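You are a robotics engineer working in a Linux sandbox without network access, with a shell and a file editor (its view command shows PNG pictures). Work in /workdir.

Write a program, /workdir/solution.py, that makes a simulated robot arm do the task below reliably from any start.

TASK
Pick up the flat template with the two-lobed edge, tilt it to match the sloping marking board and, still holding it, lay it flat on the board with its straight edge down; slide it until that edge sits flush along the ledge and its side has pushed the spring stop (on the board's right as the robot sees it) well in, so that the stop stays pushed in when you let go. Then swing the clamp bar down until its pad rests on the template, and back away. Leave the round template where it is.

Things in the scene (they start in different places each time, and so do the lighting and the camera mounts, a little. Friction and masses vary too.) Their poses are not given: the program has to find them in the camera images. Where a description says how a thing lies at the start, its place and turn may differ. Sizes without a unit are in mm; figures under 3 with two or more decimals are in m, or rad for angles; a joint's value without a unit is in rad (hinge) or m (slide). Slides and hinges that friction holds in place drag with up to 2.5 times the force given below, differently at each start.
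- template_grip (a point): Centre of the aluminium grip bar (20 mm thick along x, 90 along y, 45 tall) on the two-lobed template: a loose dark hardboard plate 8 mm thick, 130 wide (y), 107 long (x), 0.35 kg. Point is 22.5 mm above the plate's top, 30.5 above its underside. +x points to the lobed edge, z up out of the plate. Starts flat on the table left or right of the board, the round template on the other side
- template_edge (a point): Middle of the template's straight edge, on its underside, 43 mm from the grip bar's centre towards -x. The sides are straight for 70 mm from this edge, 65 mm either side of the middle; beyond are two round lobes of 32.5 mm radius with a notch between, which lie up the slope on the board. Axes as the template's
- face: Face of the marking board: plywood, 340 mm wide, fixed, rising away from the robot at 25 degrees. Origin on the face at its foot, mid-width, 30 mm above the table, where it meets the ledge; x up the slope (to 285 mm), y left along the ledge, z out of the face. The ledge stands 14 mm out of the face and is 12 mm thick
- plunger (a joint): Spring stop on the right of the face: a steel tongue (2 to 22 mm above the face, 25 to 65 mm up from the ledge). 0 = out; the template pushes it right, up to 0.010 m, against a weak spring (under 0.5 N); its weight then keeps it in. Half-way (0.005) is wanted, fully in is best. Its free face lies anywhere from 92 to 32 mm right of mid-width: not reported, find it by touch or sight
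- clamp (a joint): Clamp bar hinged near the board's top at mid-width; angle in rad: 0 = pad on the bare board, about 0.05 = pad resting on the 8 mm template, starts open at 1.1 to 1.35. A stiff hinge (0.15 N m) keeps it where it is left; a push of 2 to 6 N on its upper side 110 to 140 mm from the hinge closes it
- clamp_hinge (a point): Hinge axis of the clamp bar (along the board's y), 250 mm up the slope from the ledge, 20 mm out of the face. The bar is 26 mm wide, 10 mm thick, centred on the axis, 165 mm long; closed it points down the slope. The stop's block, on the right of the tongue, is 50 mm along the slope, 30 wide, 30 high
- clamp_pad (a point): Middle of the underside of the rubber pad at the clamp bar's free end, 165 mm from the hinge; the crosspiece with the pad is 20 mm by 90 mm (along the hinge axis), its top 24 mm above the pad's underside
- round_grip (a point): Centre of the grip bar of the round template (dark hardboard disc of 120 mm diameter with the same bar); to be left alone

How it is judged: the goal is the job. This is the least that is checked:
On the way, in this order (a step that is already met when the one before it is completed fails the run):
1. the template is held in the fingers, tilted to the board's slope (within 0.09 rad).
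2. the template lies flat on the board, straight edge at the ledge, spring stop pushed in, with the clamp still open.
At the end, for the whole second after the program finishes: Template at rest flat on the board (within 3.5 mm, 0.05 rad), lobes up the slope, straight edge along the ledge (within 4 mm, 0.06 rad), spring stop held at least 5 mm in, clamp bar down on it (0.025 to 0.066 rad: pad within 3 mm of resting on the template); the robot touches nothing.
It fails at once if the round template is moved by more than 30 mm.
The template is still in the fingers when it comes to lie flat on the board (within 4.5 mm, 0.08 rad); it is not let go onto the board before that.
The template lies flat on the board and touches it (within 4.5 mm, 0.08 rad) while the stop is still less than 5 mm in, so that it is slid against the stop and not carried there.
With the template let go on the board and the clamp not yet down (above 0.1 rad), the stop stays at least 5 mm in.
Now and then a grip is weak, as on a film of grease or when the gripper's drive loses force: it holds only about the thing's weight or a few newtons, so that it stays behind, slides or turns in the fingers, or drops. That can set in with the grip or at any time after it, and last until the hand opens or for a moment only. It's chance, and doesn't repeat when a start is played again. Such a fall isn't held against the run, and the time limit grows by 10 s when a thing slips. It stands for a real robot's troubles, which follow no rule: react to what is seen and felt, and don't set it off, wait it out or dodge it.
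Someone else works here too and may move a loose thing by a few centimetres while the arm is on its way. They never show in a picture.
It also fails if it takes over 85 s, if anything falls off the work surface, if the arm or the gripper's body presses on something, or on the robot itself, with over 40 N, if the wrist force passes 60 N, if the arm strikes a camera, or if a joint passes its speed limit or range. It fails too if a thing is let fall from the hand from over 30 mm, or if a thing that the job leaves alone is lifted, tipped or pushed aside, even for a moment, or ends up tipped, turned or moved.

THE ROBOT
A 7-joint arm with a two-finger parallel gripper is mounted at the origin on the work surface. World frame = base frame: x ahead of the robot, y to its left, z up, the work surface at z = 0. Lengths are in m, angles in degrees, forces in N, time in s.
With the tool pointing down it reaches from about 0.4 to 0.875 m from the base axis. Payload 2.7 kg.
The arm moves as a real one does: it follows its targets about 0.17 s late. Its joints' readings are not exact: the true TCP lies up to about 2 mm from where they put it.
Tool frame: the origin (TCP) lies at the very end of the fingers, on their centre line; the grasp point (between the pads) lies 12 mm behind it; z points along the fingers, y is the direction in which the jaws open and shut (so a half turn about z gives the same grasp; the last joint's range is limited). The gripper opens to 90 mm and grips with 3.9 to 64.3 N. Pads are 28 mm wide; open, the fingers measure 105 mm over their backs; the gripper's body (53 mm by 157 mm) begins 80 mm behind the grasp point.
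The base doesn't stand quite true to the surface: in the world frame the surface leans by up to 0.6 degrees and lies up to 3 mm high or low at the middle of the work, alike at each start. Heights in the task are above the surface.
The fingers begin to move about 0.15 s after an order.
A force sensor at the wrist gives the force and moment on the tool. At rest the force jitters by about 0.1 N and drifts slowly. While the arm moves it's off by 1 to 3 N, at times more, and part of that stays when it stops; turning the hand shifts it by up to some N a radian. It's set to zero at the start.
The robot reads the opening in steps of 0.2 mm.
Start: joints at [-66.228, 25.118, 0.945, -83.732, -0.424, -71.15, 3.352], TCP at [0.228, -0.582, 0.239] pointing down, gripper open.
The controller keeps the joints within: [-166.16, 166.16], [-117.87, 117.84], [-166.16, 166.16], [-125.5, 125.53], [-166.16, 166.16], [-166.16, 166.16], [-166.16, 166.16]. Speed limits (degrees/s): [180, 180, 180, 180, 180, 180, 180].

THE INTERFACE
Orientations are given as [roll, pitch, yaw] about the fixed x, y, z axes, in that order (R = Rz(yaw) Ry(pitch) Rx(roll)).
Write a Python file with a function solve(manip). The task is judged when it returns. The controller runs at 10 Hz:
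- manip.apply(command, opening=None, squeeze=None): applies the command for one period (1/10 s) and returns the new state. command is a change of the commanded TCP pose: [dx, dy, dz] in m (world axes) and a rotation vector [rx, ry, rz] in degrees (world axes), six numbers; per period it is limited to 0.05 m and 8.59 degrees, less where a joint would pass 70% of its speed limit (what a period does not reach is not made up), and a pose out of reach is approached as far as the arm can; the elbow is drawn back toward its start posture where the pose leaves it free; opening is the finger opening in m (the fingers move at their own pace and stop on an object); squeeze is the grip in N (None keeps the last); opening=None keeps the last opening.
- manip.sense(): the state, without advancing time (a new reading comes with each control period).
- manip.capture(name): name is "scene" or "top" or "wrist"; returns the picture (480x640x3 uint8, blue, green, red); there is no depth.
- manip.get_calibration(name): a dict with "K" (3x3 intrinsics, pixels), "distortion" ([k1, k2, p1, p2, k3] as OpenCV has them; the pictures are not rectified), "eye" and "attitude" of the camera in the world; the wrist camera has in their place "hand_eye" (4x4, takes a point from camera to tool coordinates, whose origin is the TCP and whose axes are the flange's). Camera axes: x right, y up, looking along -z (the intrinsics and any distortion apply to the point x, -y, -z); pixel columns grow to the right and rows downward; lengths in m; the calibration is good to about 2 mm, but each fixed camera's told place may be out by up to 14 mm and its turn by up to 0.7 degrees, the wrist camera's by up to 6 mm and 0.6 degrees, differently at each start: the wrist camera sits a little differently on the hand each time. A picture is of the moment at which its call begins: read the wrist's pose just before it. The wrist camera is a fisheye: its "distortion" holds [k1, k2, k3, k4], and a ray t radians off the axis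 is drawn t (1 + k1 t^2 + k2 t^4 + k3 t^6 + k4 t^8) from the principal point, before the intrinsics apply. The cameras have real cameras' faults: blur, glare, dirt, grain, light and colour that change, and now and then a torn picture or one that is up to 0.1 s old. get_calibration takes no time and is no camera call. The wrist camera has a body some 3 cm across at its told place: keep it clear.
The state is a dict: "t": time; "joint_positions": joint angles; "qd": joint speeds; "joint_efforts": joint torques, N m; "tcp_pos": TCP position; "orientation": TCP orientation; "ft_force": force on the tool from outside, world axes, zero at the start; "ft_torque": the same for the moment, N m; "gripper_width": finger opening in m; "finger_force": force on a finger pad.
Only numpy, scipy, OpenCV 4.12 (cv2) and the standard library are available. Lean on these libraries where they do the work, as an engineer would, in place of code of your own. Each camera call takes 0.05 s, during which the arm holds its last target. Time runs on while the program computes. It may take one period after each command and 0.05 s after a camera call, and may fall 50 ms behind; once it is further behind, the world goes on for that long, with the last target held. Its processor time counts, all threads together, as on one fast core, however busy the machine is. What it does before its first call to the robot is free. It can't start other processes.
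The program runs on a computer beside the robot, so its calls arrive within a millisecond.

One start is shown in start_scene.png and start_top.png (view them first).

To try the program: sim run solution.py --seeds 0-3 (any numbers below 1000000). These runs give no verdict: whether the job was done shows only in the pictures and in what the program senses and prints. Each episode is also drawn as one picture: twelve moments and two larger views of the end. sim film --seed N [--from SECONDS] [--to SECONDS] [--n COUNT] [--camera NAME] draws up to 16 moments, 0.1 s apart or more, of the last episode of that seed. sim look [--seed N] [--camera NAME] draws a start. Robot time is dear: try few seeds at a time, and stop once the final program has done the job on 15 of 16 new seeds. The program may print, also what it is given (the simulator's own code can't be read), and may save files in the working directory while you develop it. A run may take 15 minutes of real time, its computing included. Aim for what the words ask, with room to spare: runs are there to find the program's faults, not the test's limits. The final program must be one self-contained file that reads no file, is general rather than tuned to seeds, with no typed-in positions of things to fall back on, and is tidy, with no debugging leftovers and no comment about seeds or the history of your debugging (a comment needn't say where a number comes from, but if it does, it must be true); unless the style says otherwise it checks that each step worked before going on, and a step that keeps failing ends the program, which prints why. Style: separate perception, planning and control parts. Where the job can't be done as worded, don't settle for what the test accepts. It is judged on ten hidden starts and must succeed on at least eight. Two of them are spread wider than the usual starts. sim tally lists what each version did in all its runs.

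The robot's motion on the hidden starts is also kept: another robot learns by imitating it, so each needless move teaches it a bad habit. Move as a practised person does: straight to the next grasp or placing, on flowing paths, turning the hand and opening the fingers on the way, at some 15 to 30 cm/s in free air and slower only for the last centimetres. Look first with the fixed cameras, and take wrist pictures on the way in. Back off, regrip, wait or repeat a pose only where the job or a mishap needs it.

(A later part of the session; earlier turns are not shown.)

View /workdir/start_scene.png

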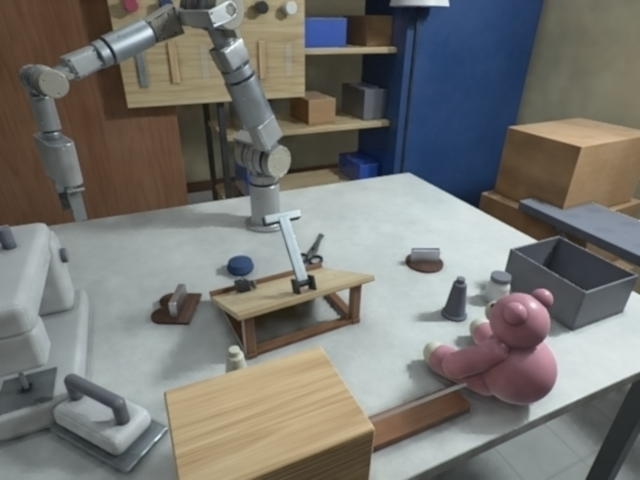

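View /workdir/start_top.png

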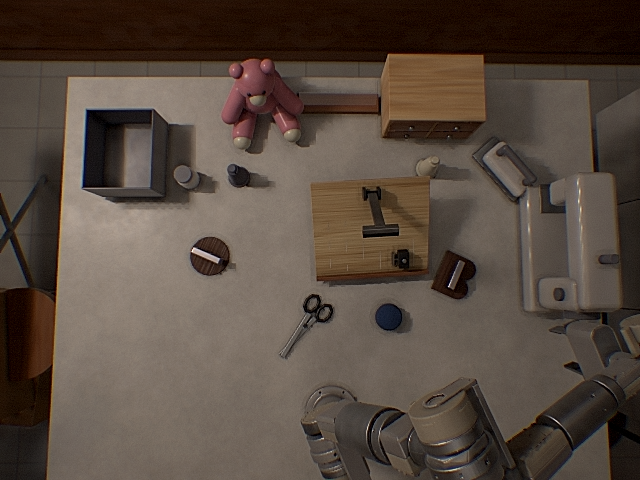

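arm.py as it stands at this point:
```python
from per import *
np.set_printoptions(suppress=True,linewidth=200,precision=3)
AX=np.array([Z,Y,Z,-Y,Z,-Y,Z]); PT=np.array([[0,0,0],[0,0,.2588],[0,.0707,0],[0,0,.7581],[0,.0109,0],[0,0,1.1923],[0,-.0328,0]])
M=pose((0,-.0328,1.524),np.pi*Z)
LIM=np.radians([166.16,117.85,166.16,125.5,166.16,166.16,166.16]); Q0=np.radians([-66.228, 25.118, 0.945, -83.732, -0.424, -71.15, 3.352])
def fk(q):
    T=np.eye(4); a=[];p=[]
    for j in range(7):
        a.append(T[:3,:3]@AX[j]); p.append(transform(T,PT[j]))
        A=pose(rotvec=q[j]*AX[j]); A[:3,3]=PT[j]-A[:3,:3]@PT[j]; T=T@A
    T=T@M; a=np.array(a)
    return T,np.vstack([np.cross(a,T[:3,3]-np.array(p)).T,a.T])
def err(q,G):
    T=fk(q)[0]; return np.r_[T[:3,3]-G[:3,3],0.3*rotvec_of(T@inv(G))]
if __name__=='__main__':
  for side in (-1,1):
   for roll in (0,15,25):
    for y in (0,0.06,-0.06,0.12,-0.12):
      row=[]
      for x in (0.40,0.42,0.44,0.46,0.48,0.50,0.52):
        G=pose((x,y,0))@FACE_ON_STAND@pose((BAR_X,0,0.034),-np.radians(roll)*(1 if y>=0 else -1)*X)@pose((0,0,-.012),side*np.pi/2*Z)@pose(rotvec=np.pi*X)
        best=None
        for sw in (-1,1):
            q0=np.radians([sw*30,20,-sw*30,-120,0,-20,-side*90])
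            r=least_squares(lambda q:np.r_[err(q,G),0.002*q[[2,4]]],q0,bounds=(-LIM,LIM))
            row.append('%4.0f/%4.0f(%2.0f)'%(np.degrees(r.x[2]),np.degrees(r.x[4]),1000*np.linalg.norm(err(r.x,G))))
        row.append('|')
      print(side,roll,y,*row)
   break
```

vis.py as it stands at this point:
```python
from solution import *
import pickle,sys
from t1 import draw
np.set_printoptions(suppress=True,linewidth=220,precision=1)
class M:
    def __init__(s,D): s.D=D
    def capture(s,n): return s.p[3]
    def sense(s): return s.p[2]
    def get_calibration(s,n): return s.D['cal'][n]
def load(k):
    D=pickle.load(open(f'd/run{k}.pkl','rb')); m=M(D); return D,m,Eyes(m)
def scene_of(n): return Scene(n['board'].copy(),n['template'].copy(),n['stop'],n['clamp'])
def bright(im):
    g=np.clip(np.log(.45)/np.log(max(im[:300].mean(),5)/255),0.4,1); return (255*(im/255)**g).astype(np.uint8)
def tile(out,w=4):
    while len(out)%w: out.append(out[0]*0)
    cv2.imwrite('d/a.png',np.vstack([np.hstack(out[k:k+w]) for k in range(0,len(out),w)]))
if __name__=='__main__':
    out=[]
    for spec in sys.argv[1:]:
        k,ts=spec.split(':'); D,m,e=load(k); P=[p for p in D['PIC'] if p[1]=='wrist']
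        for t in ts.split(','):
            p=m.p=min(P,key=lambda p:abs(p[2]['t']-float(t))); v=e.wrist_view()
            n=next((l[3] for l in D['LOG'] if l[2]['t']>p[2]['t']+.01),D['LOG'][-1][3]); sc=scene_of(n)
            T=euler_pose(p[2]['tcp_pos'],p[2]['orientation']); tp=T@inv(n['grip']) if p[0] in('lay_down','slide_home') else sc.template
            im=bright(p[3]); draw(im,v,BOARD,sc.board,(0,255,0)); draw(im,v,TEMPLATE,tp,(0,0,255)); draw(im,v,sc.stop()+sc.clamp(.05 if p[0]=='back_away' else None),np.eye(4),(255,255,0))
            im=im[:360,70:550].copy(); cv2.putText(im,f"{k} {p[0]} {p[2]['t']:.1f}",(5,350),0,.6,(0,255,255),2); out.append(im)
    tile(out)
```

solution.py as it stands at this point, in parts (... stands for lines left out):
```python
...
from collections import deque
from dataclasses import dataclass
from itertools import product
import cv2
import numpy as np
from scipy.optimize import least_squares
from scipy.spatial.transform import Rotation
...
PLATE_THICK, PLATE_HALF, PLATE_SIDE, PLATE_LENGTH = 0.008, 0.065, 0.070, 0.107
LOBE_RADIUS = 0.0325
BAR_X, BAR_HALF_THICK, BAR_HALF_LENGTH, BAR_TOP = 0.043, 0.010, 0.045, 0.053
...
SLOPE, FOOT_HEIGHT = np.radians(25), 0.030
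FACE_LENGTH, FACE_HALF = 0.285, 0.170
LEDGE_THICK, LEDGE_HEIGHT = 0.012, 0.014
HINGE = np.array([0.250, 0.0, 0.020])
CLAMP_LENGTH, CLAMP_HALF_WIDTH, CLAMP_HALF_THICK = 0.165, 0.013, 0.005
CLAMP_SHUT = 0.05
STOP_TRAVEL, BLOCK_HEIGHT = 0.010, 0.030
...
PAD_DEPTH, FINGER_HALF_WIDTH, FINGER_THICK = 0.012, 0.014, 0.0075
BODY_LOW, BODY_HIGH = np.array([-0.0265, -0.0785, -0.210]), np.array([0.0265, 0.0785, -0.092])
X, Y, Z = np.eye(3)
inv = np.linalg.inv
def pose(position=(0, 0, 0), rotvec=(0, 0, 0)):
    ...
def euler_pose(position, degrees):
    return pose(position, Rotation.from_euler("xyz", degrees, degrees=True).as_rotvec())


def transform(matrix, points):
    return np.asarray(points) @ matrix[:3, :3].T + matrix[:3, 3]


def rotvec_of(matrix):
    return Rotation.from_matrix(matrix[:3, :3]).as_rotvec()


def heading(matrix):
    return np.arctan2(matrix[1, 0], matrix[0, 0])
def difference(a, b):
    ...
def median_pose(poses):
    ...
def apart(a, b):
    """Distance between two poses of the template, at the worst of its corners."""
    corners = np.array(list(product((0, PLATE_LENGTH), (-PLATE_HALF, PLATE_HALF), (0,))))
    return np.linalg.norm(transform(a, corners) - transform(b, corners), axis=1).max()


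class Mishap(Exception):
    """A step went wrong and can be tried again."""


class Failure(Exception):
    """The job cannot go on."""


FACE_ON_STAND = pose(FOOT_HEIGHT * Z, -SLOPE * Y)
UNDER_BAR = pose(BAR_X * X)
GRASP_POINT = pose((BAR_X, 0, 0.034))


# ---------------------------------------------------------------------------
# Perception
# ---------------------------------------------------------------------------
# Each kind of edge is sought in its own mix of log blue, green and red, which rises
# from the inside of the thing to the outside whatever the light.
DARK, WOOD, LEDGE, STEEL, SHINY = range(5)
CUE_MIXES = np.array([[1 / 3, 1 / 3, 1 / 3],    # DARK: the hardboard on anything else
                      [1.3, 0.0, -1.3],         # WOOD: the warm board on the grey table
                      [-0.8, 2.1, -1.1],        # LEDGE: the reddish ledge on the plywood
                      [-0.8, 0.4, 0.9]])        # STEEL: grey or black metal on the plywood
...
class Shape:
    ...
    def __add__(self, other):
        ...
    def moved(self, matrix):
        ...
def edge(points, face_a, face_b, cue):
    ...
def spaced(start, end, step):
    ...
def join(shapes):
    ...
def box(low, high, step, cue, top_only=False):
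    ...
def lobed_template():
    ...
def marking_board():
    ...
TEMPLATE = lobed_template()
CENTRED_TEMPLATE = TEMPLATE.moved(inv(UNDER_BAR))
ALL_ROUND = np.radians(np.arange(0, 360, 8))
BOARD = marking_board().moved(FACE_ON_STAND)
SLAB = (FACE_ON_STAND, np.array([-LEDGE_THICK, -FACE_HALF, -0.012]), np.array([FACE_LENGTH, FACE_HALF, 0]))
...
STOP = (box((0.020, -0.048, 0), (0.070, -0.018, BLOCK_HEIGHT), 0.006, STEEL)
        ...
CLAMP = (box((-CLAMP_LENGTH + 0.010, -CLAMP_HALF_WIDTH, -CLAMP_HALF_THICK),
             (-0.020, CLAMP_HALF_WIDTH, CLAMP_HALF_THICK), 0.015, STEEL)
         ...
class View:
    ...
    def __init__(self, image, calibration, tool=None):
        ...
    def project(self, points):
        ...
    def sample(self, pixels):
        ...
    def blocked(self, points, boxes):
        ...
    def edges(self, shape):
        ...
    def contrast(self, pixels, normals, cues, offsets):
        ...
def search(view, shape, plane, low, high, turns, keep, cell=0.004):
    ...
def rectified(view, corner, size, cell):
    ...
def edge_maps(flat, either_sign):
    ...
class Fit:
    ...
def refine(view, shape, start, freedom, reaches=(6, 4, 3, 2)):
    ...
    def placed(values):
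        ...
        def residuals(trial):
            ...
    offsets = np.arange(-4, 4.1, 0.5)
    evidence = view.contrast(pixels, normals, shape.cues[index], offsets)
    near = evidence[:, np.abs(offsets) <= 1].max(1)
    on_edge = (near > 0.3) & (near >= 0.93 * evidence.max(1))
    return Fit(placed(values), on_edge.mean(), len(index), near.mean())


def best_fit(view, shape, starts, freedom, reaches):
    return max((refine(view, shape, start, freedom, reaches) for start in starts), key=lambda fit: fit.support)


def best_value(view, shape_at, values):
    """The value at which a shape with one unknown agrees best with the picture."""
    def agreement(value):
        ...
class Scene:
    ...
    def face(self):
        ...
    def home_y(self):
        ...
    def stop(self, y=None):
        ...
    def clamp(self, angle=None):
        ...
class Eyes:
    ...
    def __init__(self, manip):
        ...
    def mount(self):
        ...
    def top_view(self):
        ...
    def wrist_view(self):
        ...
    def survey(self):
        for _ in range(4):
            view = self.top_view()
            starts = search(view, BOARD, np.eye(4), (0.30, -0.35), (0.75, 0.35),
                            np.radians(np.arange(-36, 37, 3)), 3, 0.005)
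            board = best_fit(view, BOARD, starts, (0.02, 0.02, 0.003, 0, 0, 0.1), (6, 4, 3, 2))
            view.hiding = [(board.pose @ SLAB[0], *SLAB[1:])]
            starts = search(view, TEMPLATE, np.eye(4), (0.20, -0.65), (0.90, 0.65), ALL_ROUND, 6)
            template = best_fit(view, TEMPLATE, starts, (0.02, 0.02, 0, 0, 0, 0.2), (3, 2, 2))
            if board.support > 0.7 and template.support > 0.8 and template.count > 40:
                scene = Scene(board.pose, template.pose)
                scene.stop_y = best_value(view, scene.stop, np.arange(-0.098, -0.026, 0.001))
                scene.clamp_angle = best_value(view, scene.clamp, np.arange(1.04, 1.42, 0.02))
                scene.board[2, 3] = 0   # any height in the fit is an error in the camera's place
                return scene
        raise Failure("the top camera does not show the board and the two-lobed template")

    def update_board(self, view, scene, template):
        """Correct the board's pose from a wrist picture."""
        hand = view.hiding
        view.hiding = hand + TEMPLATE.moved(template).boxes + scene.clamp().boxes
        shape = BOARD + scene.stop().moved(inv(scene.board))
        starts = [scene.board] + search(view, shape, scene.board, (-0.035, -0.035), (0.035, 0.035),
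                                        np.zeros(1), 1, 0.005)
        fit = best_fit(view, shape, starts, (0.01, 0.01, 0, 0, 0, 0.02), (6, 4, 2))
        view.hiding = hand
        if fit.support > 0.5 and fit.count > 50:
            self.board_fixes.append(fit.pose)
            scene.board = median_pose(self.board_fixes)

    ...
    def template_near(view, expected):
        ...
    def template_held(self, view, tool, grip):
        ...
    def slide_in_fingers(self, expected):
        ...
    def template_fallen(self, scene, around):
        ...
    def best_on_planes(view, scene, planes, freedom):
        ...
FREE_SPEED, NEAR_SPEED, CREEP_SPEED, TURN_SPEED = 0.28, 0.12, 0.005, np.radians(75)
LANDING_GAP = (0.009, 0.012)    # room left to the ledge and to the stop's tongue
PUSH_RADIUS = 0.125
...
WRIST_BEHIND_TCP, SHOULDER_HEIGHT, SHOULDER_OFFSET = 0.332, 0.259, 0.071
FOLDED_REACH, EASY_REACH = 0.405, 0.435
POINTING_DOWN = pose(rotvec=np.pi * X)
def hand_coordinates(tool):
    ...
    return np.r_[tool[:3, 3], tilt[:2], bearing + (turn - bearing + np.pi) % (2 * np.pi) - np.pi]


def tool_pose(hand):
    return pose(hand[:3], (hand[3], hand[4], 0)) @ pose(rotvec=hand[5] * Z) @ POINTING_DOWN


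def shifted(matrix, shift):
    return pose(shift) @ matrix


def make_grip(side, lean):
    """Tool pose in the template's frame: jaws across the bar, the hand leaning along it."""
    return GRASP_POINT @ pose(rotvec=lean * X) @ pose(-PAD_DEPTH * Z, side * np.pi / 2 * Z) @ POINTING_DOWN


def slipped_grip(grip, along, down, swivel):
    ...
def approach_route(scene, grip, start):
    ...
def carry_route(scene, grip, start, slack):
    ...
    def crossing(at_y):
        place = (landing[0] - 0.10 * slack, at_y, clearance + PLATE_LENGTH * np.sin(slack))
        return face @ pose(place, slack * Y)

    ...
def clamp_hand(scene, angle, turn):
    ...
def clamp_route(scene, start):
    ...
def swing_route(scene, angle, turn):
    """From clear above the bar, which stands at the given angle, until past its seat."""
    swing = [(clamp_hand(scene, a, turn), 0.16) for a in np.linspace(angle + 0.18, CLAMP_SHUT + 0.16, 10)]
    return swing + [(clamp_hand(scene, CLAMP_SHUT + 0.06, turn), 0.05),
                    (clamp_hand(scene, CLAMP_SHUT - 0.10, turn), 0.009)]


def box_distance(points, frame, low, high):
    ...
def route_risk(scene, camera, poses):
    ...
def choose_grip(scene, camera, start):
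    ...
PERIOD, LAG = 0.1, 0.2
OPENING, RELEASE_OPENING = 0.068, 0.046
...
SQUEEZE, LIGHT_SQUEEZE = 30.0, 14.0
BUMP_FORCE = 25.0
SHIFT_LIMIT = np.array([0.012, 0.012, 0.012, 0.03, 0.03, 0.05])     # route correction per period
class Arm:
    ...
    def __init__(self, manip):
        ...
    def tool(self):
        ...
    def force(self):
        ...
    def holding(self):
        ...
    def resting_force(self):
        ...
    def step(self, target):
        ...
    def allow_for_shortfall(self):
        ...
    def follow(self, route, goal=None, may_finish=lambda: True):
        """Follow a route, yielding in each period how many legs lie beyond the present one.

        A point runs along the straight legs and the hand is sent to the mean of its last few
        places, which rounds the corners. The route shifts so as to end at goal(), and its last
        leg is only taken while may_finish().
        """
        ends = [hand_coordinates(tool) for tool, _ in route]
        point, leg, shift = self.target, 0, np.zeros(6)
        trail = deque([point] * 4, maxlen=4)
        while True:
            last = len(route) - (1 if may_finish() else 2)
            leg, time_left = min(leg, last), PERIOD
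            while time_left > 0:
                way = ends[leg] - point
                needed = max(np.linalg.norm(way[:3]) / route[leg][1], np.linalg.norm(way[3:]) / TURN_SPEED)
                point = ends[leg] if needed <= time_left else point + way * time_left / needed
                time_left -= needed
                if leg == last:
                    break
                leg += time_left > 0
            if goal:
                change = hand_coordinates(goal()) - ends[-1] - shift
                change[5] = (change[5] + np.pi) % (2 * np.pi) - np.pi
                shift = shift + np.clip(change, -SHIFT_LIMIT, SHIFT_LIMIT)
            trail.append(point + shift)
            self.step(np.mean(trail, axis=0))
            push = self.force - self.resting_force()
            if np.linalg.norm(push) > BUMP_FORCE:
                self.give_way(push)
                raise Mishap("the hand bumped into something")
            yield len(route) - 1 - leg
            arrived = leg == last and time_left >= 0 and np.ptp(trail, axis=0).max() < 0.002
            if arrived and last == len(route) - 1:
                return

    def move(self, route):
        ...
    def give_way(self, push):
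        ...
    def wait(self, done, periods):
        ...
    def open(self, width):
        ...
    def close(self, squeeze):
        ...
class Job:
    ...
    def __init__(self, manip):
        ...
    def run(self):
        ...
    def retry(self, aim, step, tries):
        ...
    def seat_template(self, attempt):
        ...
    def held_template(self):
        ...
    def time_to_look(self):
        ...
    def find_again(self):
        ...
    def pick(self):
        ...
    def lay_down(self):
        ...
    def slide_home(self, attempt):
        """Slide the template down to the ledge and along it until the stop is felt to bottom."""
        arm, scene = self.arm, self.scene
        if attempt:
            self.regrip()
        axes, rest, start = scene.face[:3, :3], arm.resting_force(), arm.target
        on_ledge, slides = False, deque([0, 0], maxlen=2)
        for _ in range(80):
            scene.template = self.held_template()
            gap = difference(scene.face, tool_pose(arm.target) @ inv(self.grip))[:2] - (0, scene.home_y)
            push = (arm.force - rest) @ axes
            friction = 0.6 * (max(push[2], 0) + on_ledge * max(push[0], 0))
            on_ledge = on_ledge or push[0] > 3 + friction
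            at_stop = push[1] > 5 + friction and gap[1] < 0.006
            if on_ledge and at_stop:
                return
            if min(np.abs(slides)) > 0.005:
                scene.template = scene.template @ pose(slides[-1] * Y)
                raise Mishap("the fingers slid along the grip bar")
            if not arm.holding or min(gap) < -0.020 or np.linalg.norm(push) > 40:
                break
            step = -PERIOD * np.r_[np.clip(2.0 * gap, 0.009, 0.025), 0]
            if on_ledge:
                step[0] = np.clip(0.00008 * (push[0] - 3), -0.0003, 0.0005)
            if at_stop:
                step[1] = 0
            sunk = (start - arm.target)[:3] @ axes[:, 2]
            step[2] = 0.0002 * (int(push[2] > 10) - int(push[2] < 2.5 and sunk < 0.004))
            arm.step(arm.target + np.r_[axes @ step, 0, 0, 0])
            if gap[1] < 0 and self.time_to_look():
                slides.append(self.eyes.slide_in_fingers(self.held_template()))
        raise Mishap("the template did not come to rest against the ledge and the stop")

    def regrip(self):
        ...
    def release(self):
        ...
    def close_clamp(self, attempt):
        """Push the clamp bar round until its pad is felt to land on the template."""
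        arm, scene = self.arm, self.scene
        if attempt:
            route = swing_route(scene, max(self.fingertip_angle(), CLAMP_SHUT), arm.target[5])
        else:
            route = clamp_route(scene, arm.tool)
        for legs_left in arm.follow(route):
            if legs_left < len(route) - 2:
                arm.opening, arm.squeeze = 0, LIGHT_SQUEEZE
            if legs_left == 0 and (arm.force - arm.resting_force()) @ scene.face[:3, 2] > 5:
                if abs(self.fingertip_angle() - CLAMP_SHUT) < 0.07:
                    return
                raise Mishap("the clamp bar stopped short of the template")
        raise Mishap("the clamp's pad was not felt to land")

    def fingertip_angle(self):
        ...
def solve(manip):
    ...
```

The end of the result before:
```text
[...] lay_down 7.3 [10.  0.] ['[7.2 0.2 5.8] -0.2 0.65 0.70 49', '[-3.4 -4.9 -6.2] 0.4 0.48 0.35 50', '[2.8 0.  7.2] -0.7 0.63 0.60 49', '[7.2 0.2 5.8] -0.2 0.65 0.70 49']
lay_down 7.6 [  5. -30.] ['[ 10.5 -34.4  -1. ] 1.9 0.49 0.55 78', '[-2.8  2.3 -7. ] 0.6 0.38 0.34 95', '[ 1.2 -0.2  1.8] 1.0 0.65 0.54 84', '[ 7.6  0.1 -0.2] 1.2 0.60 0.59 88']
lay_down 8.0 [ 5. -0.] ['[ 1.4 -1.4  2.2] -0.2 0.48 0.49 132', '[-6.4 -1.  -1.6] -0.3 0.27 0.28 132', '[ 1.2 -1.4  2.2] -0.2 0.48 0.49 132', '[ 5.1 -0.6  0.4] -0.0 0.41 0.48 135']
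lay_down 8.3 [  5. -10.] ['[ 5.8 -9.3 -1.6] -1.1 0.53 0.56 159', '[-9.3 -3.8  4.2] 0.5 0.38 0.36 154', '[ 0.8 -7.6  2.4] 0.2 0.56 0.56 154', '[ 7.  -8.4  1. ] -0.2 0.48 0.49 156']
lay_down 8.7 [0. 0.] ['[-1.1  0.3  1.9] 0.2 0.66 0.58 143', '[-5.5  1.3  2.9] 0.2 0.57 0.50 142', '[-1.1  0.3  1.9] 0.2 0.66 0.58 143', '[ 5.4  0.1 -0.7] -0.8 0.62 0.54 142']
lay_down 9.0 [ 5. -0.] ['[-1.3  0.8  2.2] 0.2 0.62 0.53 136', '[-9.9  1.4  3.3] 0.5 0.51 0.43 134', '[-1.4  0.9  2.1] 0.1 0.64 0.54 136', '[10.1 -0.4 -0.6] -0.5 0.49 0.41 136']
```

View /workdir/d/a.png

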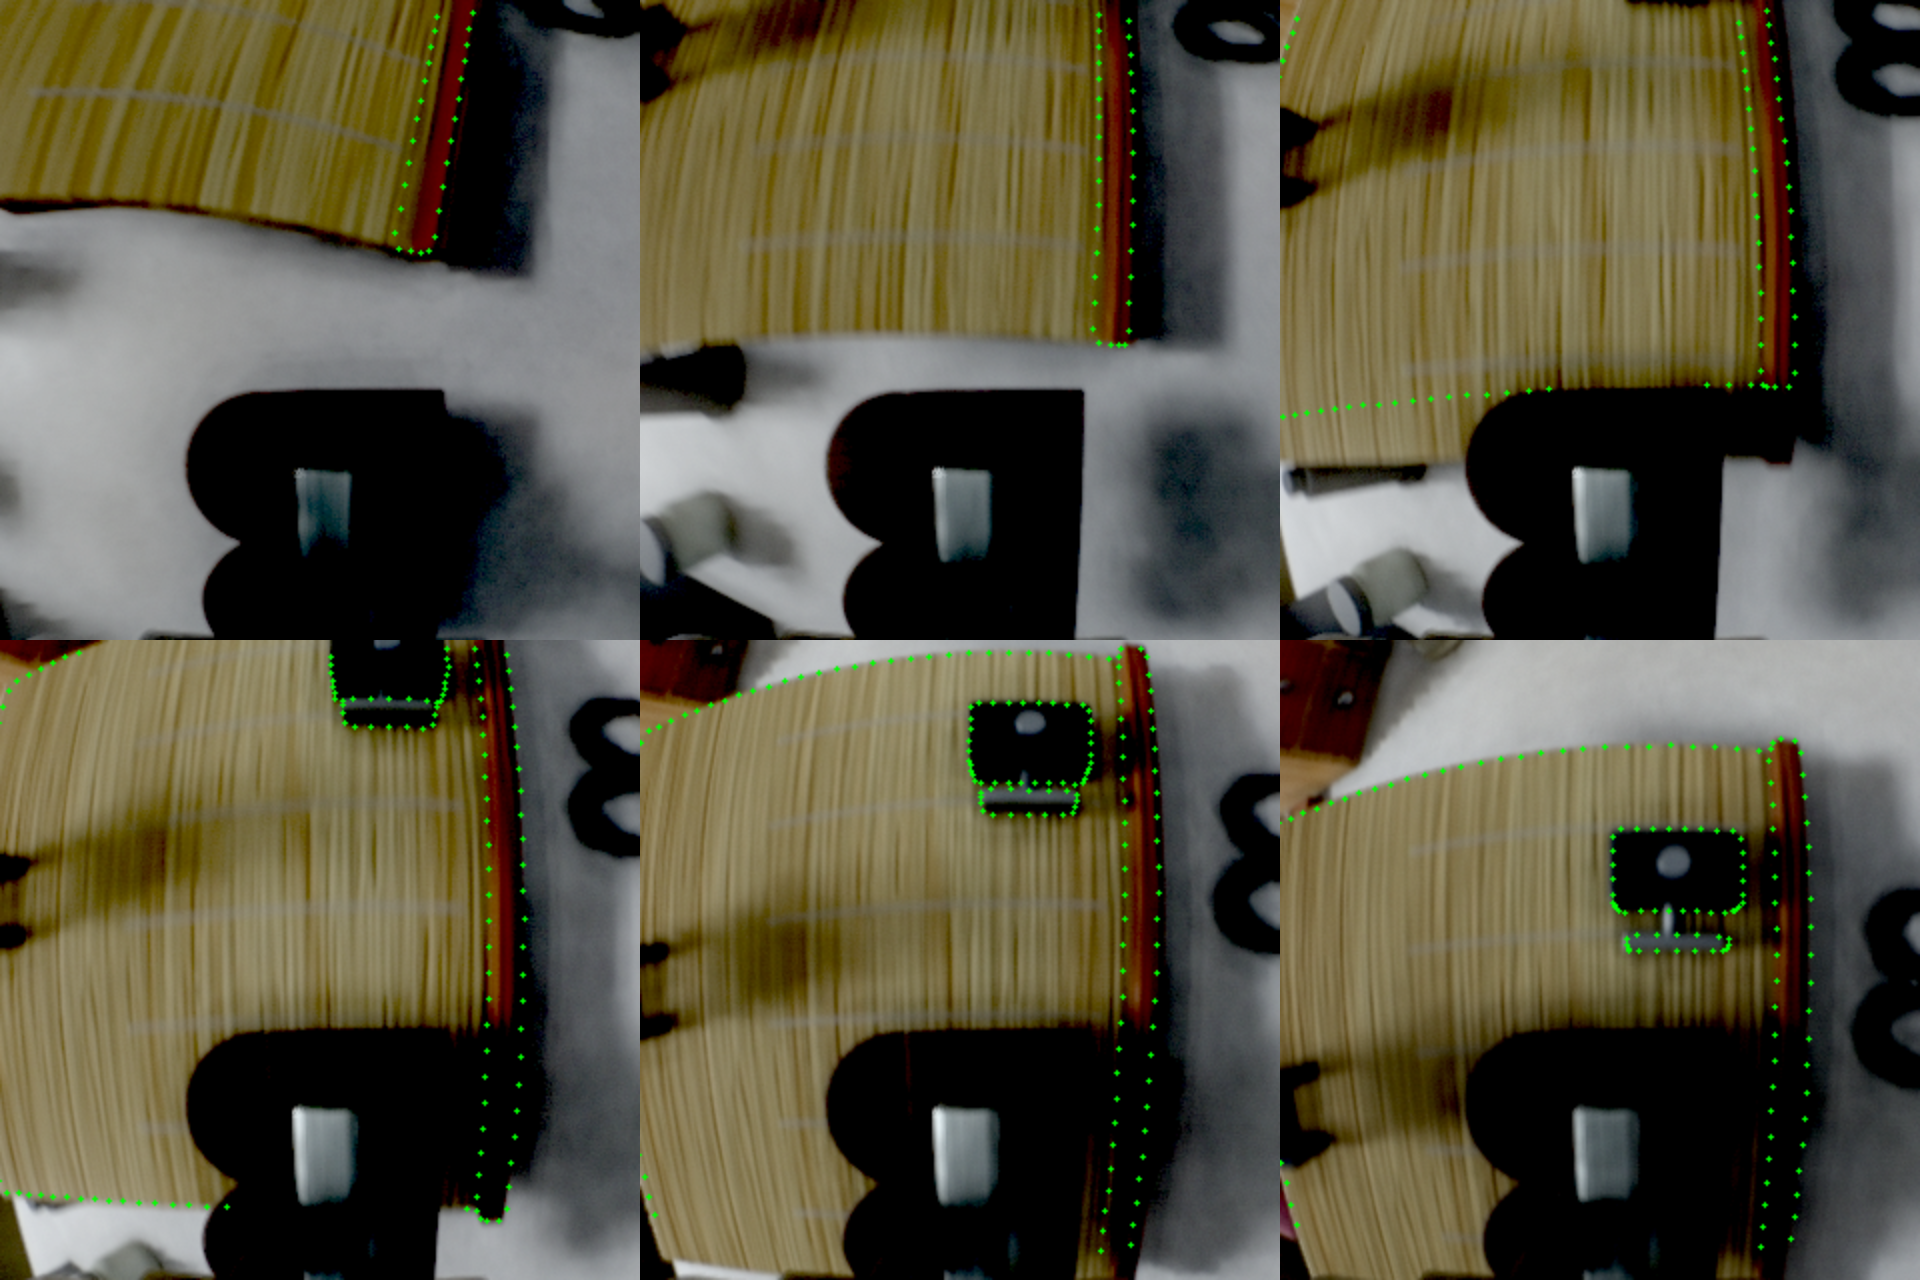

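```bash
cd /workdir; python3 - <<'E'
s=open('solution.py').read()
def between(a,b,new):
    global s
    i=s.index(a); j=s.index(b,i); s=s[:i]+new+s[j:]
def rep(a,b):
    global s
    assert a in s,a
    s=s.replace(a,b)
rep("[-0.8, 2.1, -1.1],        #","[0.0, 2.2, -1.8],         #")
rep("""        fit = best_fit(view, shape, starts, (0.01, 0.01, 0, 0, 0, 0.02), (6, 4, 2))
        view.hiding = hand
        if fit.support > 0.5 and fit.count > 50:
            self.board_fixes.append(fit.pose)
""","""        fits = [refine(view, shape, start, (0.01, 0.01, 0.005, 0, 0, 0.02), (6, 4, 2)) for start in starts]
        fit = max(fits, key=lambda fit: fit.strength)
        view.hiding = hand
        if fit.support > 0.5 and fit.count > 45:
            self.board_fixes.append(on_table(fit.pose))
""")
rep("""                scene.board[2, 3] = 0   # any height in the fit is an error in the camera's place
""","""                scene.board = on_table(scene.board)
""")
rep('''def best_fit(''','''def on_table(board):
    """The board stands on the table: any height in its fit is an error in the camera's place."""
    return shifted(board, -board[2, 3] * Z)


def best_fit(''')
rep('''def shifted(matrix, shift):
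    return pose(shift) @ matrix


''','')
rep('''def rotvec_of(''','''def shifted(matrix, shift):
    return pose(shift) @ matrix


def rotvec_of(''')
rep("place = (landing[0] - 0.10 * slack,","place = (0.002 - 0.10 * slack,")
rep("""(clamp_hand(scene, CLAMP_SHUT + 0.06, turn), 0.05),
                    (clamp_hand(scene, CLAMP_SHUT - 0.10, turn), 0.009)]""","""(clamp_hand(scene, CLAMP_SHUT + 0.09, turn), 0.06),
                    (clamp_hand(scene, CLAMP_SHUT + 0.045, turn), 0.02),
                    (clamp_hand(scene, CLAMP_SHUT - 0.08, turn), CREEP_SPEED)]""")
rep("if legs_left == 0 and (arm.force - arm.resting_force()) @ scene.face[:3, 2] > 5:","if legs_left == 0 and (arm.force - arm.resting_force()) @ scene.face[:3, 2] > 4:")
rep("""            trail.append(point + shift)
            self.step(np.mean(trail, axis=0))
            push = self.force - self.resting_force()
            if np.linalg.norm(push) > BUMP_FORCE:
""","""            trail.append(point + shift)
            self.step(np.mean(trail, axis=0))
            push = self.force - self.resting_force()
            if np.linalg.norm(push) > BUMP_FORCE and push @ (trail[-1] - trail[0])[:3] < 0:
""")
rep("""            step[2] = 0.0002 * (int(push[2] > 10) - int(push[2] < 2.5 and sunk < 0.004))
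""","""            if count == 0:
                step[2] = 0.0006    # the target had run on into the face while the touch was felt
            elif push[2] > 8:
                step[2] = min(0.00002 * push[2], 0.0004)
            elif push[2] < 2.5 and sunk < 0.004:
                step[2] = -0.0002
""")
rep("        for _ in range(80):\n","        for count in range(80):\n")
rep("""            if on_ledge and at_stop:
                return
""","""            if on_ledge and at_stop:
                # The ledge, now felt, places the board better than the pictures did.
                ledge = difference(scene.face, scene.template)[0]
                scene.board = scene.board @ pose(ledge / np.cos(SLOPE) * X)
                return
""")
open('solution.py','w').write(s)
E
cat > mimic.py <<'E'
import sys,pickle
from solution import *
import solution as S
from arm import fk,LIM,Q0
def ik(q0,G,k=0.05):
    q=q0.copy()
    T,J=fk(q); N=np.eye(7)-np.linalg.pinv(J)@J
    d=np.zeros(7); d[2]=Q0[2]-q[2]
    q=np.clip(q+N@d*0.15,-LIM,LIM)
    for _ in range(8):
        T,J=fk(q); e=np.r_[G[:3,3]-T[:3,3],rotvec_of(G@inv(T))]; W=np.array([1,1,1,.3,.3,.3]); fr=np.ones(7,bool)
        for _ in range(3):
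            A=(W[:,None]*J)*fr; dq=A.T@np.linalg.solve(A@A.T+1e-5*np.eye(6),W*e)
            bad=(np.abs(q+dq)>LIM)&(np.abs(q)>LIM-1e-6)&fr
            if not bad.any(): break
            fr&=~bad
        q=np.clip(q+dq*min(1,.2/(np.abs(dq).max()+1e-9)),-LIM,LIM)
    r=np.abs(q-q0).max()/np.radians(12.6)
    return (q0+(q-q0)/r if r>1 else q),r
class Fake:
    def __init__(s): s.q=Q0.copy(); s.H=[fk(s.q)[0]]*3; s.t=0; s.Q=[]; s.E=[]; s.R=[]
    def sense(s):
        T=s.H[-3]; return dict(t=s.t,tcp_pos=T[:3,3],orientation=Rotation.from_matrix(T[:3,:3]).as_euler('xyz',degrees=True),ft_force=np.zeros(3),gripper_width=.02)
    def apply(s,c,o,sq):
        T=s.H[-1]; G=pose(T[:3,3]+c[:3])@pose(rotvec=np.radians(c[3:]))@pose(rotvec=rotvec_of(T))
        s.q,r=ik(s.q,G); s.H.append(fk(s.q)[0]); s.t+=.1; s.Q.append(np.degrees(s.q)); s.R.append(r); return s.sense()
CAM=np.array([.0768,.0098,-.179])
def trial(seed,wide=1.3):
    r=np.random.default_rng(seed)
    b=pose((.47+wide*r.uniform(-.04,.04),wide*r.uniform(-.13,.13),0),np.radians(wide*r.uniform(-7,7))*Z)
    while 1:
        sd=r.choice([-1,1]); t=pose((r.uniform(.38,.60),sd*r.uniform(.19,.45),0),r.uniform(-np.pi,np.pi)*Z)@inv(UNDER_BAR)
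        if (transform(inv(b)@t,TEMPLATE.points)[:,1]*sd).min()>.18 and np.hypot(*t[:2,3])>.42: break
    sc=Scene(b,t,r.uniform(-.092,-.032),r.uniform(1.1,1.35)); m=Fake(); arm=Arm(m)
    g,sl=choose_grip(sc,CAM,arm.tool)
    cl=sc.clamp().points; corners=np.array(list(product(*zip(BODY_LOW,BODY_HIGH)))); corners=np.vstack([corners,[(x,y,BODY_HIGH[2]) for x in(-.0265,.0265) for y in np.linspace(-.078,.078,5)]])
    res={}
    def note(n,v): res[n]=min(res.get(n,9),v)
    def go(route,name,w,held=False,stop=None):
        for legs in arm.follow(route):
            T=m.H[-1]; e=difference(T,tool_pose(arm.want)) if 0 else None
            if not(name=='clamp' and legs<=12):
                note(name+'_body',box_distance(cl,T,BODY_LOW,BODY_HIGH).min()); note(name+'_cam',np.linalg.norm(cl-transform(T,CAM),axis=1).min()-.02)
                note(name+'_fing',box_distance(cl,T,np.array([-.014,-w/2-.02,-.092]),np.array([.014,w/2+.02,0])).min())
            note(name+'_board',box_distance(np.vstack([transform(T,corners),transform(T,CAM)]),sc.face,*SLAB[1:]).min())
            if name=='pick': note('pick_fb',box_distance(transform(T,list(product((-.014,.014),(-.042,.042),(0,)))),sc.face,*SLAB[1:]).min())
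            if held and legs>2:
                P=transform(T@inv(g),TEMPLATE.points); d=min(box_distance(P,*bx).min() for bx in sc.stop().boxes+[(sc.face,SLAB[1],SLAB[2]),(sc.face,np.array([-.012,-.17,0]),np.array([0,.17,.014]))])
                res.setdefault('d0',d); note('tmpl',d if P[:,2].min()>.02 or d<res['d0']-.002 else 9)
            if stop and stop(): break
    go(approach_route(sc,g,arm.tool),'pick',.068)
    res['epick']=-np.linalg.norm(difference(m.H[-1],t@g)*[1,1,1,.1,.1,.1])
    go(carry_route(sc,g,t,sl),'carry',.02,True,lambda:difference(sc.face,m.H[-1]@inv(g))[2]<0 and abs(difference(sc.face,m.H[-1]@inv(g))[1])<.06)
    H=sc.face@pose(sc.home_y*Y)@g; arm.move([(H,.02)]); arm.wait(lambda:False,3)
    res['ehome']=-np.linalg.norm(difference(m.H[-1],H)*[1,1,1,.1,.1,.1])
    go(clamp_route(sc,arm.tool),'clamp',.02)
    Q=np.abs(m.Q); res.pop('d0')
    return seed,res,dict(b=b[:2,3].round(3),t=t[:2,3].round(2),yaw=round(np.degrees(heading(t))),grip=np.degrees(hand_coordinates(g)[3:]).round(),slack=round(np.degrees(sl)),J3=Q[:,2].max().round(),J7=Q[:,6].max().round(),rate=round(max(m.R),2),T=round(m.t,1))
if __name__=='__main__':
    if sys.argv[1]=='val':
        for k in sys.argv[2:]:
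            D=pickle.load(open(f'd/run{k}.pkl','rb')); m=Fake()
            for l in D['LOG']: m.apply(l[1],0,0)
            A=np.array([l[2]['joint_positions'] for l in D['LOG']]); print(k,np.abs(A).max(0).round(),np.abs(m.Q).max(0).round())
    else:
        from multiprocessing import Pool
        with Pool(4) as p: R=p.map(trial,range(int(sys.argv[1])))
        for n in R[0][1]:
            o=sorted(R,key=lambda r:r[1][n]); print(n,[round(r[1][n]*1e3) for r in o[:10]],o[0][0],o[0][2])
        print('rate',sorted([r[2]['rate'] for r in R])[-12:]); print('J7',sorted([float(r[2]['J7']) for r in R])[-20:]); print('lean',np.mean([np.abs(r[2]['grip'][:2]).max()>1 for r in R]))
        for r in R:
            if r[2]['rate']>1 or r[1]['ehome']<-.002: print(r[0],r[2],round(r[1]['ehome']*1e3))
E
export OMP_NUM_THREADS=1; python3 mimic.py val 1 3 6 11 12;  time python3 mimic.py 240
```

```text
1 [ 71.  35.  73. 125.  69.  81. 153.] [ 70.  33.  65. 126.  68.  78. 154.]
3 [ 66.  37.  63. 125.  62.  81.  85.] [ 66.  38.  49. 126.  59.  79.  90.]
6 [ 66.  32.  69. 125.  61.  78. 134.] [ 66.  32.  61. 126.  60.  76. 133.]
11 [ 66.  30.  42. 125.  42.  77. 137.] [ 66.  27.  38. 126.  46.  77. 135.]
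12 [ 78.  39.  74. 125.  62.  82. 163.] [ 78.  40.  69. 126.  62.  80. 163.]
pick_body [59, 64, 64, 65, 67, 68, 70, 75, 76, 77] 91 {'b': array([0.447, 0.139]), 't': array([0.55, 0.47]), 'yaw': -78, 'grip': array([-0., -0., 90.]), 'slack': 0, 'J3': np.float64(44.0), 'J7': np.float64(94.0), 'rate': np.float64(0.85), 'T': 18.3}
pick_cam [97, 100, 100, 104, 107, 110, 111, 115, 115, 116] 36 {'b': array([ 0.437, -0.034]), 't': array([0.49, 0.31]), 'yaw': 13, 'grip': array([ 10.,   0., -90.]), 'slack': 10, 'J3': np.float64(44.0), 'J7': np.float64(107.0), 'rate': np.float64(1.03), 'T': 17.1}
pick_fing [72, 73, 74, 75, 76, 77, 77, 77, 78, 78] 233 {'b': array([0.428, 0.027]), 't': array([0.46, 0.38]), 'yaw': -175, 'grip': array([-10.,  -0.,  90.]), 'slack': 0, 'J3': np.float64(71.0), 'J7': np.float64(127.0), 'rate': np.float64(1.05), 'T': 18.5}
pick_board [28, 32, 38, 43, 44, 49, 52, 54, 55, 57] 91 {'b': array([0.447, 0.139]), 't': array([0.55, 0.47]), 'yaw': -78, 'grip': array([-0., -0., 90.]), 'slack': 0, 'J3': np.float64(44.0), 'J7': np.float64(94.0), 'rate': np.float64(0.85), 'T': 18.3}
pick_fb [45, 46, 50, 50, 50, 57, 60, 60, 60, 63] 57 {'b': array([ 0.489, -0.011]), 't': array([ 0.52, -0.23]), 'yaw': -59, 'grip': array([ -0.,   0., -90.]), 'slack': 0, 'J3': np.float64(23.0), 'J7': np.float64(125.0), 'rate': np.float64(0.82), 'T': 16.0}
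epick [-10, 0, 0, 0, 0, 0, 0, 0, 0, 0] 173 {'b': array([0.425, 0.002]), 't': array([0.47, 0.31]), 'yaw': 106, 'grip': array([-20.,   0., -90.]), 'slack': 0, 'J3': np.float64(73.0), 'J7': np.float64(166.0), 'rate': np.float64(1.2), 'T': 18.1}
carry_body [21, 22, 22, 22, 23, 23, 23, 23, 23, 24] 87 {'b': array([0.477, 0.096]), 't': array([ 0.48, -0.34]), 'yaw': -72, 'grip': array([ -0.,   0., -90.]), 'slack': 0, 'J3': np.float64(48.0), 'J7': np.float64(126.0), 'rate': np.float64(1.14), 'T': 15.5}
carry_cam [79, 80, 81, 86, 87, 87, 88, 88, 90, 90] 230 {'b': array([0.419, 0.005]), 't': array([ 0.51, -0.43]), 'yaw': 176, 'grip': array([20., -0., 90.]), 'slack': 10, 'J3': np.float64(35.0), 'J7': np.float64(166.0), 'rate': np.float64(1.14), 'T': 18.1}
carry_fing [76, 76, 77, 77, 78, 78, 78, 78, 80, 80] 87 {'b': array([0.477, 0.096]), 't': array([ 0.48, -0.34]), 'yaw': -72, 'grip': array([ -0.,   0., -90.]), 'slack': 0, 'J3': np.float64(48.0), 'J7': np.float64(126.0), 'rate': np.float64(1.14), 'T': 15.5}
carry_board [29, 36, 41, 45, 48, 50, 56, 56, 56, 61] 91 {'b': array([0.447, 0.139]), 't': array([0.55, 0.47]), 'yaw': -78, 'grip': array([-0., -0., 90.]), 'slack': 0, 'J3': np.float64(44.0), 'J7': np.float64(94.0), 'rate': np.float64(0.85), 'T': 18.3}
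tmpl [7, 8, 9, 10, 10, 10, 10, 10, 10, 10] 145 {'b': array([ 0.48 , -0.078]), 't': array([0.57, 0.41]), 'yaw': -82, 'grip': array([-0., -0., 90.]), 'slack': 0, 'J3': np.float64(32.0), 'J7': np.float64(141.0), 'rate': np.float64(1.42), 'T': 17.2}
ehome [-11, -7, -7, -6, -6, -6, -6, -6, -6, -5] 230 {'b': array([0.419, 0.005]), 't': array([ 0.51, -0.43]), 'yaw': 176, 'grip': array([20., -0., 90.]), 'slack': 10, 'J3': np.float64(35.0), 'J7': np.float64(166.0), 'rate': np.float64(1.14), 'T': 18.1}
clamp_body [14, 20, 21, 21, 22, 22, 22, 23, 23, 23] 230 {'b': array([0.419, 0.005]), 't': array([ 0.51, -0.43]), 'yaw': 176, 'grip': array([20., -0., 90.]), 'slack': 10, 'J3': np.float64(35.0), 'J7': np.float64(166.0), 'rate': np.float64(1.14), 'T': 18.1}
clamp_cam [86, 87, 87, 90, 91, 91, 94, 94, 94, 94] 230 {'b': array([0.419, 0.005]), 't': array([ 0.51, -0.43]), 'yaw': 176, 'grip': array([20., -0., 90.]), 'slack': 10, 'J3': np.float64(35.0), 'J7': np.float64(166.0), 'rate': np.float64(1.14), 'T': 18.1}
clamp_fing [9, 19, 20, 20, 21, 21, 21, 21, 21, 21] 184 {'b': array([0.42 , 0.028]), 't': array([ 0.52, -0.22]), 'yaw': -39, 'grip': array([ 20.,   0., -90.]), 'slack': 10, 'J3': np.float64(38.0), 'J7': np.float64(90.0), 'rate': np.float64(1.43), 'T': 15.7}
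clamp_board [71, 71, 72, 72, 73, 73, 73, 73, 73, 73] 184 {'b': array([0.42 , 0.028]), 't': array([ 0.52, -0.22]), 'yaw': -39, 'grip': array([ 20.,   0., -90.]), 'slack': 10, 'J3': np.float64(38.0), 'J7': np.float64(90.0), 'rate': np.float64(1.43), 'T': 15.7}
rate [np.float64(1.19), np.float64(1.2), np.float64(1.22), np.float64(1.24), np.float64(1.26), np.float64(1.27), np.float64(1.27), np.float64(1.29), np.float64(1.42), np.float64(1.42), np.float64(1.43), np.float64(1.49)]
J7 [155.0, 155.0, 156.0, 157.0, 157.0, 158.0, 158.0, 163.0, 165.0, 165.0, 166.0, 166.0, 166.0, 166.0, 166.0, 166.0, 166.0, 166.0, 166.0, 166.0]
lean 0.09583333333333334
3 {'b': array([ 0.427, -0.089]), 't': array([0.36, 0.31]), 'yaw': -8, 'grip': array([ -0.,   0., -90.]), 'slack': 10, 'J3': np.float64(49.0), 'J7': np.float64(146.0), 'rate': np.float64(1.14), 'T': 17.1} -4
8 {'b': array([0.452, 0.165]), 't': array([ 0.56, -0.26]), 'yaw': -88, 'grip': array([-0., -0., 90.]), 'slack': 10, 'J3': np.float64(36.0), 'J7': np.float64(97.0), 'rate': np.float64(1.19), 'T': 16.0} -4
11 {'b': array([ 0.431, -0.   ]), 't': array([0.45, 0.45]), 'yaw': -155, 'grip': array([10., -0., 90.]), 'slack': 10, 'J3': np.float64(46.0), 'J7': np.float64(166.0), 'rate': np.float64(1.06), 'T': 19.2} -3
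12 {'b': array([0.444, 0.151]), 't': array([ 0.44, -0.29]), 'yaw': 61, 'grip': array([ -0.,   0., -90.]), 'slack': 10, 'J3': np.float64(52.0), 'J7': np.float64(125.0), 'rate': np.float64(1.18), 'T': 15.5} -4
36 {'b': array([ 0.437, -0.034]), 't': array([0.49, 0.31]), 'yaw': 13, 'grip': array([ 10.,   0., -90.]), 'slack': 10, 'J3': np.float64(44.0), 'J7': np.float64(107.0), 'rate': np.float64(1.03), 'T': 17.1} -1
38 {'b': array([ 0.469, -0.085]), 't': array([0.45, 0.31]), 'yaw': -6, 'grip': array([ -0.,   0., -90.]), 'slack': 0, 'J3': np.float64(38.0), 'J7': np.float64(137.0), 'rate': np.float64(1.27), 'T': 16.7} -6
39 {'b': array([0.47 , 0.013]), 't': array([ 0.53, -0.36]), 'yaw': -126, 'grip': array([-0., -0., 90.]), 'slack': 0, 'J3': np.float64(47.0), 'J7': np.float64(134.0), 'rate': np.float64(1.09), 'T': 16.2} -1
44 {'b': array([ 0.431, -0.082]), 't': array([ 0.44, -0.38]), 'yaw': -121, 'grip': array([10., -0., 90.]), 'slack': 0, 'J3': np.float64(37.0), 'J7': np.float64(166.0), 'rate': np.float64(0.97), 'T': 15.9} -2
53 {'b': array([0.419, 0.074]), 't': array([0.42, 0.32]), 'yaw': 115, 'grip': array([-10.,   0., -90.]), 'slack': 0, 'J3': np.float64(66.0), 'J7': np.float64(165.0), 'rate': np.float64(1.05), 'T': 18.1} -1
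56 {'b': array([ 0.494, -0.163]), 't': array([0.47, 0.22]), 'yaw': 38, 'grip': array([ -0.,   0., -90.]), 'slack': 0, 'J3': np.float64(34.0), 'J7': np.float64(96.0), 'rate': np.float64(1.19), 'T': 16.7} -6
60 {'b': array([ 0.452, -0.16 ]), 't': array([0.61, 0.32]), 'yaw': 169, 'grip': array([-0., -0., 90.]), 'slack': 0, 'J3': np.float64(36.0), 'J7': np.float64(140.0), 'rate': np.float64(1.11), 'T': 18.6} -3
63 {'b': array([0.476, 0.166]), 't': array([ 0.41, -0.28]), 'yaw': 2, 'grip': array([ -0.,   0., -90.]), 'slack': 0, 'J3': np.float64(51.0), 'J7': np.float64(127.0), 'rate': np.float64(1.12), 'T': 15.6} -4
67 {'b': array([ 0.461, -0.126]), 't': array([0.5 , 0.34]), 'yaw': -69, 'grip': array([-0., -0., 90.]), 'slack': 0, 'J3': np.float64(39.0), 'J7': np.float64(146.0), 'rate': np.float64(1.49), 'T': 16.9} -6
79 {'b': array([ 0.514, -0.145]), 't': array([0.56, 0.23]), 'yaw': -165, 'grip': array([-0., -0., 90.]), 'slack': 0, 'J3': np.float64(23.0), 'J7': np.float64(142.0), 'rate': np.float64(1.05), 'T': 17.9} -1
87 {'b': array([0.477, 0.096]), 't': array([ 0.48, -0.34]), 'yaw': -72, 'grip': array([ -0.,   0., -90.]), 'slack': 0, 'J3': np.float64(48.0), 'J7': np.float64(126.0), 'rate': np.float64(1.14), 'T': 15.5} -3
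103 {'b': array([ 0.451, -0.093]), 't': array([0.56, 0.26]), 'yaw': -76, 'grip': array([-0., -0., 90.]), 'slack': 0, 'J3': np.float64(48.0), 'J7': np.float64(143.0), 'rate': np.float64(1.1), 'T': 16.9} -4
105 {'b': array([0.484, 0.166]), 't': array([ 0.54, -0.2 ]), 'yaw': -85, 'grip': array([-0., -0., 90.]), 'slack': 0, 'J3': np.float64(46.0), 'J7': np.float64(106.0), 'rate': np.float64(1.29), 'T': 15.3} -5
113 {'b': array([ 0.425, -0.118]), 't': array([ 0.44, -0.45]), 'yaw': -1, 'grip': array([ 10.,   0., -90.]), 'slack': 0, 'J3': np.float64(31.0), 'J7': np.float64(86.0), 'rate': np.float64(1.08), 'T': 14.7} 0
114 {'b': array([ 0.494, -0.121]), 't': array([0.53, 0.45]), 'yaw': -141, 'grip': array([-0., -0., 90.]), 'slack': 0, 'J3': np.float64(23.0), 'J7': np.float64(128.0), 'rate': np.float64(1.07), 'T': 18.3} -2
121 {'b': array([ 0.484, -0.068]), 't': array([0.47, 0.41]), 'yaw': -20, 'grip': array([ -0.,   0., -90.]), 'slack': 0, 'J3': np.float64(33.0), 'J7': np.float64(156.0), 'rate': np.float64(1.14), 'T': 17.4} -5
126 {'b': array([0.419, 0.149]), 't': array([0.63, 0.41]), 'yaw': 154, 'grip': array([ -0.,   0., -90.]), 'slack': 0, 'J3': np.float64(66.0), 'J7': np.float64(149.0), 'rate': np.float64(1.02), 'T': 19.1} -1
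127 {'b': array([ 0.424, -0.098]), 't': array([0.49, 0.33]), 'yaw': 166, 'grip': array([10., -0., 90.]), 'slack': 10, 'J3': np.float64(40.0), 'J7': np.float64(166.0), 'rate': np.float64(1.02), 'T': 18.9} -3
130 {'b': array([ 0.465, -0.143]), 't': array([0.59, 0.31]), 'yaw': -177, 'grip': array([-0., -0., 90.]), 'slack': 0, 'J3': np.float64(34.0), 'J7': np.float64(139.0), 'rate': np.float64(1.09), 'T': 18.6} -3
135 {'b': array([ 0.475, -0.074]), 't': array([0.45, 0.39]), 'yaw': 32, 'grip': array([ -0.,   0., -90.]), 'slack': 0, 'J3': np.float64(40.0), 'J7': np.float64(122.0), 'rate': np.float64(1.07), 'T': 17.6} -3
142 {'b': array([ 0.42 , -0.133]), 't': array([0.56, 0.47]), 'yaw': -98, 'grip': array([-0., -0., 90.]), 'slack': 10, 'J3': np.float64(49.0), 'J7': np.float64(166.0), 'rate': np.float64(1.14), 'T': 18.3} -7
145 {'b': array([ 0.48 , -0.078]), 't': array([0.57, 0.41]), 'yaw': -82, 'grip': array([-0., -0., 90.]), 'slack': 0, 'J3': np.float64(32.0), 'J7': np.float64(141.0), 'rate': np.float64(1.42), 'T': 17.2} -6
149 {'b': array([ 0.427, -0.081]), 't': array([0.44, 0.24]), 'yaw': -4, 'grip': array([-20.,   0., -90.]), 'slack': 0, 'J3': np.float64(70.0), 'J7': np.float64(166.0), 'rate': np.float64(1.07), 'T': 16.3} -2
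154 {'b': array([0.479, 0.054]), 't': array([ 0.58, -0.38]), 'yaw': -101, 'grip': array([-0., -0., 90.]), 'slack': 0, 'J3': np.float64(43.0), 'J7': np.float64(129.0), 'rate': np.float64(1.11), 'T': 16.1} -2
162 {'b': array([ 0.425, -0.09 ]), 't': array([0.38, 0.39]), 'yaw': -93, 'grip': array([10., -0., 90.]), 'slack': 10, 'J3': np.float64(41.0), 'J7': np.float64(166.0), 'rate': np.float64(1.22), 'T': 18.0} -6
164 {'b': array([ 0.426, -0.049]), 't': array([0.38, 0.43]), 'yaw': 12, 'grip': array([ 10.,   0., -90.]), 'slack': 10, 'J3': np.float64(50.0), 'J7': np.float64(123.0), 'rate': np.float64(1.1), 'T': 18.0} 0
167 {'b': array([0.43 , 0.051]), 't': array([ 0.54, -0.39]), 'yaw': -70, 'grip': array([-10.,   0., -90.]), 'slack': 10, 'J3': np.float64(67.0), 'J7': np.float64(131.0), 'rate': np.float64(1.24), 'T': 16.0} -4
168 {'b': array([ 0.446, -0.156]), 't': array([0.45, 0.24]), 'yaw': -27, 'grip': array([ -0.,   0., -90.]), 'slack': 10, 'J3': np.float64(38.0), 'J7': np.float64(151.0), 'rate': np.float64(1.15), 'T': 16.6} -5
173 {'b': array([0.425, 0.002]), 't': array([0.47, 0.31]), 'yaw': 106, 'grip': array([-20.,   0., -90.]), 'slack': 0, 'J3': np.float64(73.0), 'J7': np.float64(166.0), 'rate': np.float64(1.2), 'T': 18.1} -5
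177 {'b': array([ 0.469, -0.063]), 't': array([0.55, 0.2 ]), 'yaw': 50, 'grip': array([ -0.,   0., -90.]), 'slack': 0, 'J3': np.float64(38.0), 'J7': np.float64(121.0), 'rate': np.float64(1.03), 'T': 16.9} -1
184 {'b': array([0.42 , 0.028]), 't': array([ 0.52, -0.22]), 'yaw': -39, 'grip': array([ 20.,   0., -90.]), 'slack': 10, 'J3': np.float64(38.0), 'J7': np.float64(90.0), 'rate': np.float64(1.43), 'T': 15.7} 0
198 {'b': array([0.501, 0.109]), 't': array([ 0.51, -0.41]), 'yaw': -15, 'grip': array([ -0.,   0., -90.]), 'slack': 0, 'J3': np.float64(40.0), 'J7': np.float64(129.0), 'rate': np.float64(1.02), 'T': 15.9} 0
215 {'b': array([ 0.513, -0.153]), 't': array([0.45, 0.22]), 'yaw': -16, 'grip': array([ -0.,   0., -90.]), 'slack': 0, 'J3': np.float64(21.0), 'J7': np.float64(138.0), 'rate': np.float64(1.42), 'T': 16.4} -6
230 {'b': array([0.419, 0.005]), 't': array([ 0.51, -0.43]), 'yaw': 176, 'grip': array([20., -0., 90.]), 'slack': 10, 'J3': np.float64(35.0), 'J7': np.float64(166.0), 'rate': np.float64(1.14), 'T': 18.1} -11
231 {'b': array([0.475, 0.125]), 't': array([ 0.47, -0.33]), 'yaw': 47, 'grip': array([ -0.,   0., -90.]), 'slack': 0, 'J3': np.float64(50.0), 'J7': np.float64(115.0), 'rate': np.float64(1.27), 'T': 15.4} -5
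233 {'b': array([0.428, 0.027]), 't': array([0.46, 0.38]), 'yaw': -175, 'grip': array([-10.,  -0.,  90.]), 'slack': 0, 'J3': np.float64(71.0), 'J7': np.float64(127.0), 'rate': np.float64(1.05), 'T': 18.5} -2
239 {'b': array([ 0.42 , -0.087]), 't': array([0.55, 0.29]), 'yaw': -54, 'grip': array([10., -0., 90.]), 'slack': 10, 'J3': np.float64(37.0), 'J7': np.float64(166.0), 'rate': np.float64(1.26), 'T': 17.3} -7

real	0m26.210s
user	1m41.645s
sys	0m0.096s
```

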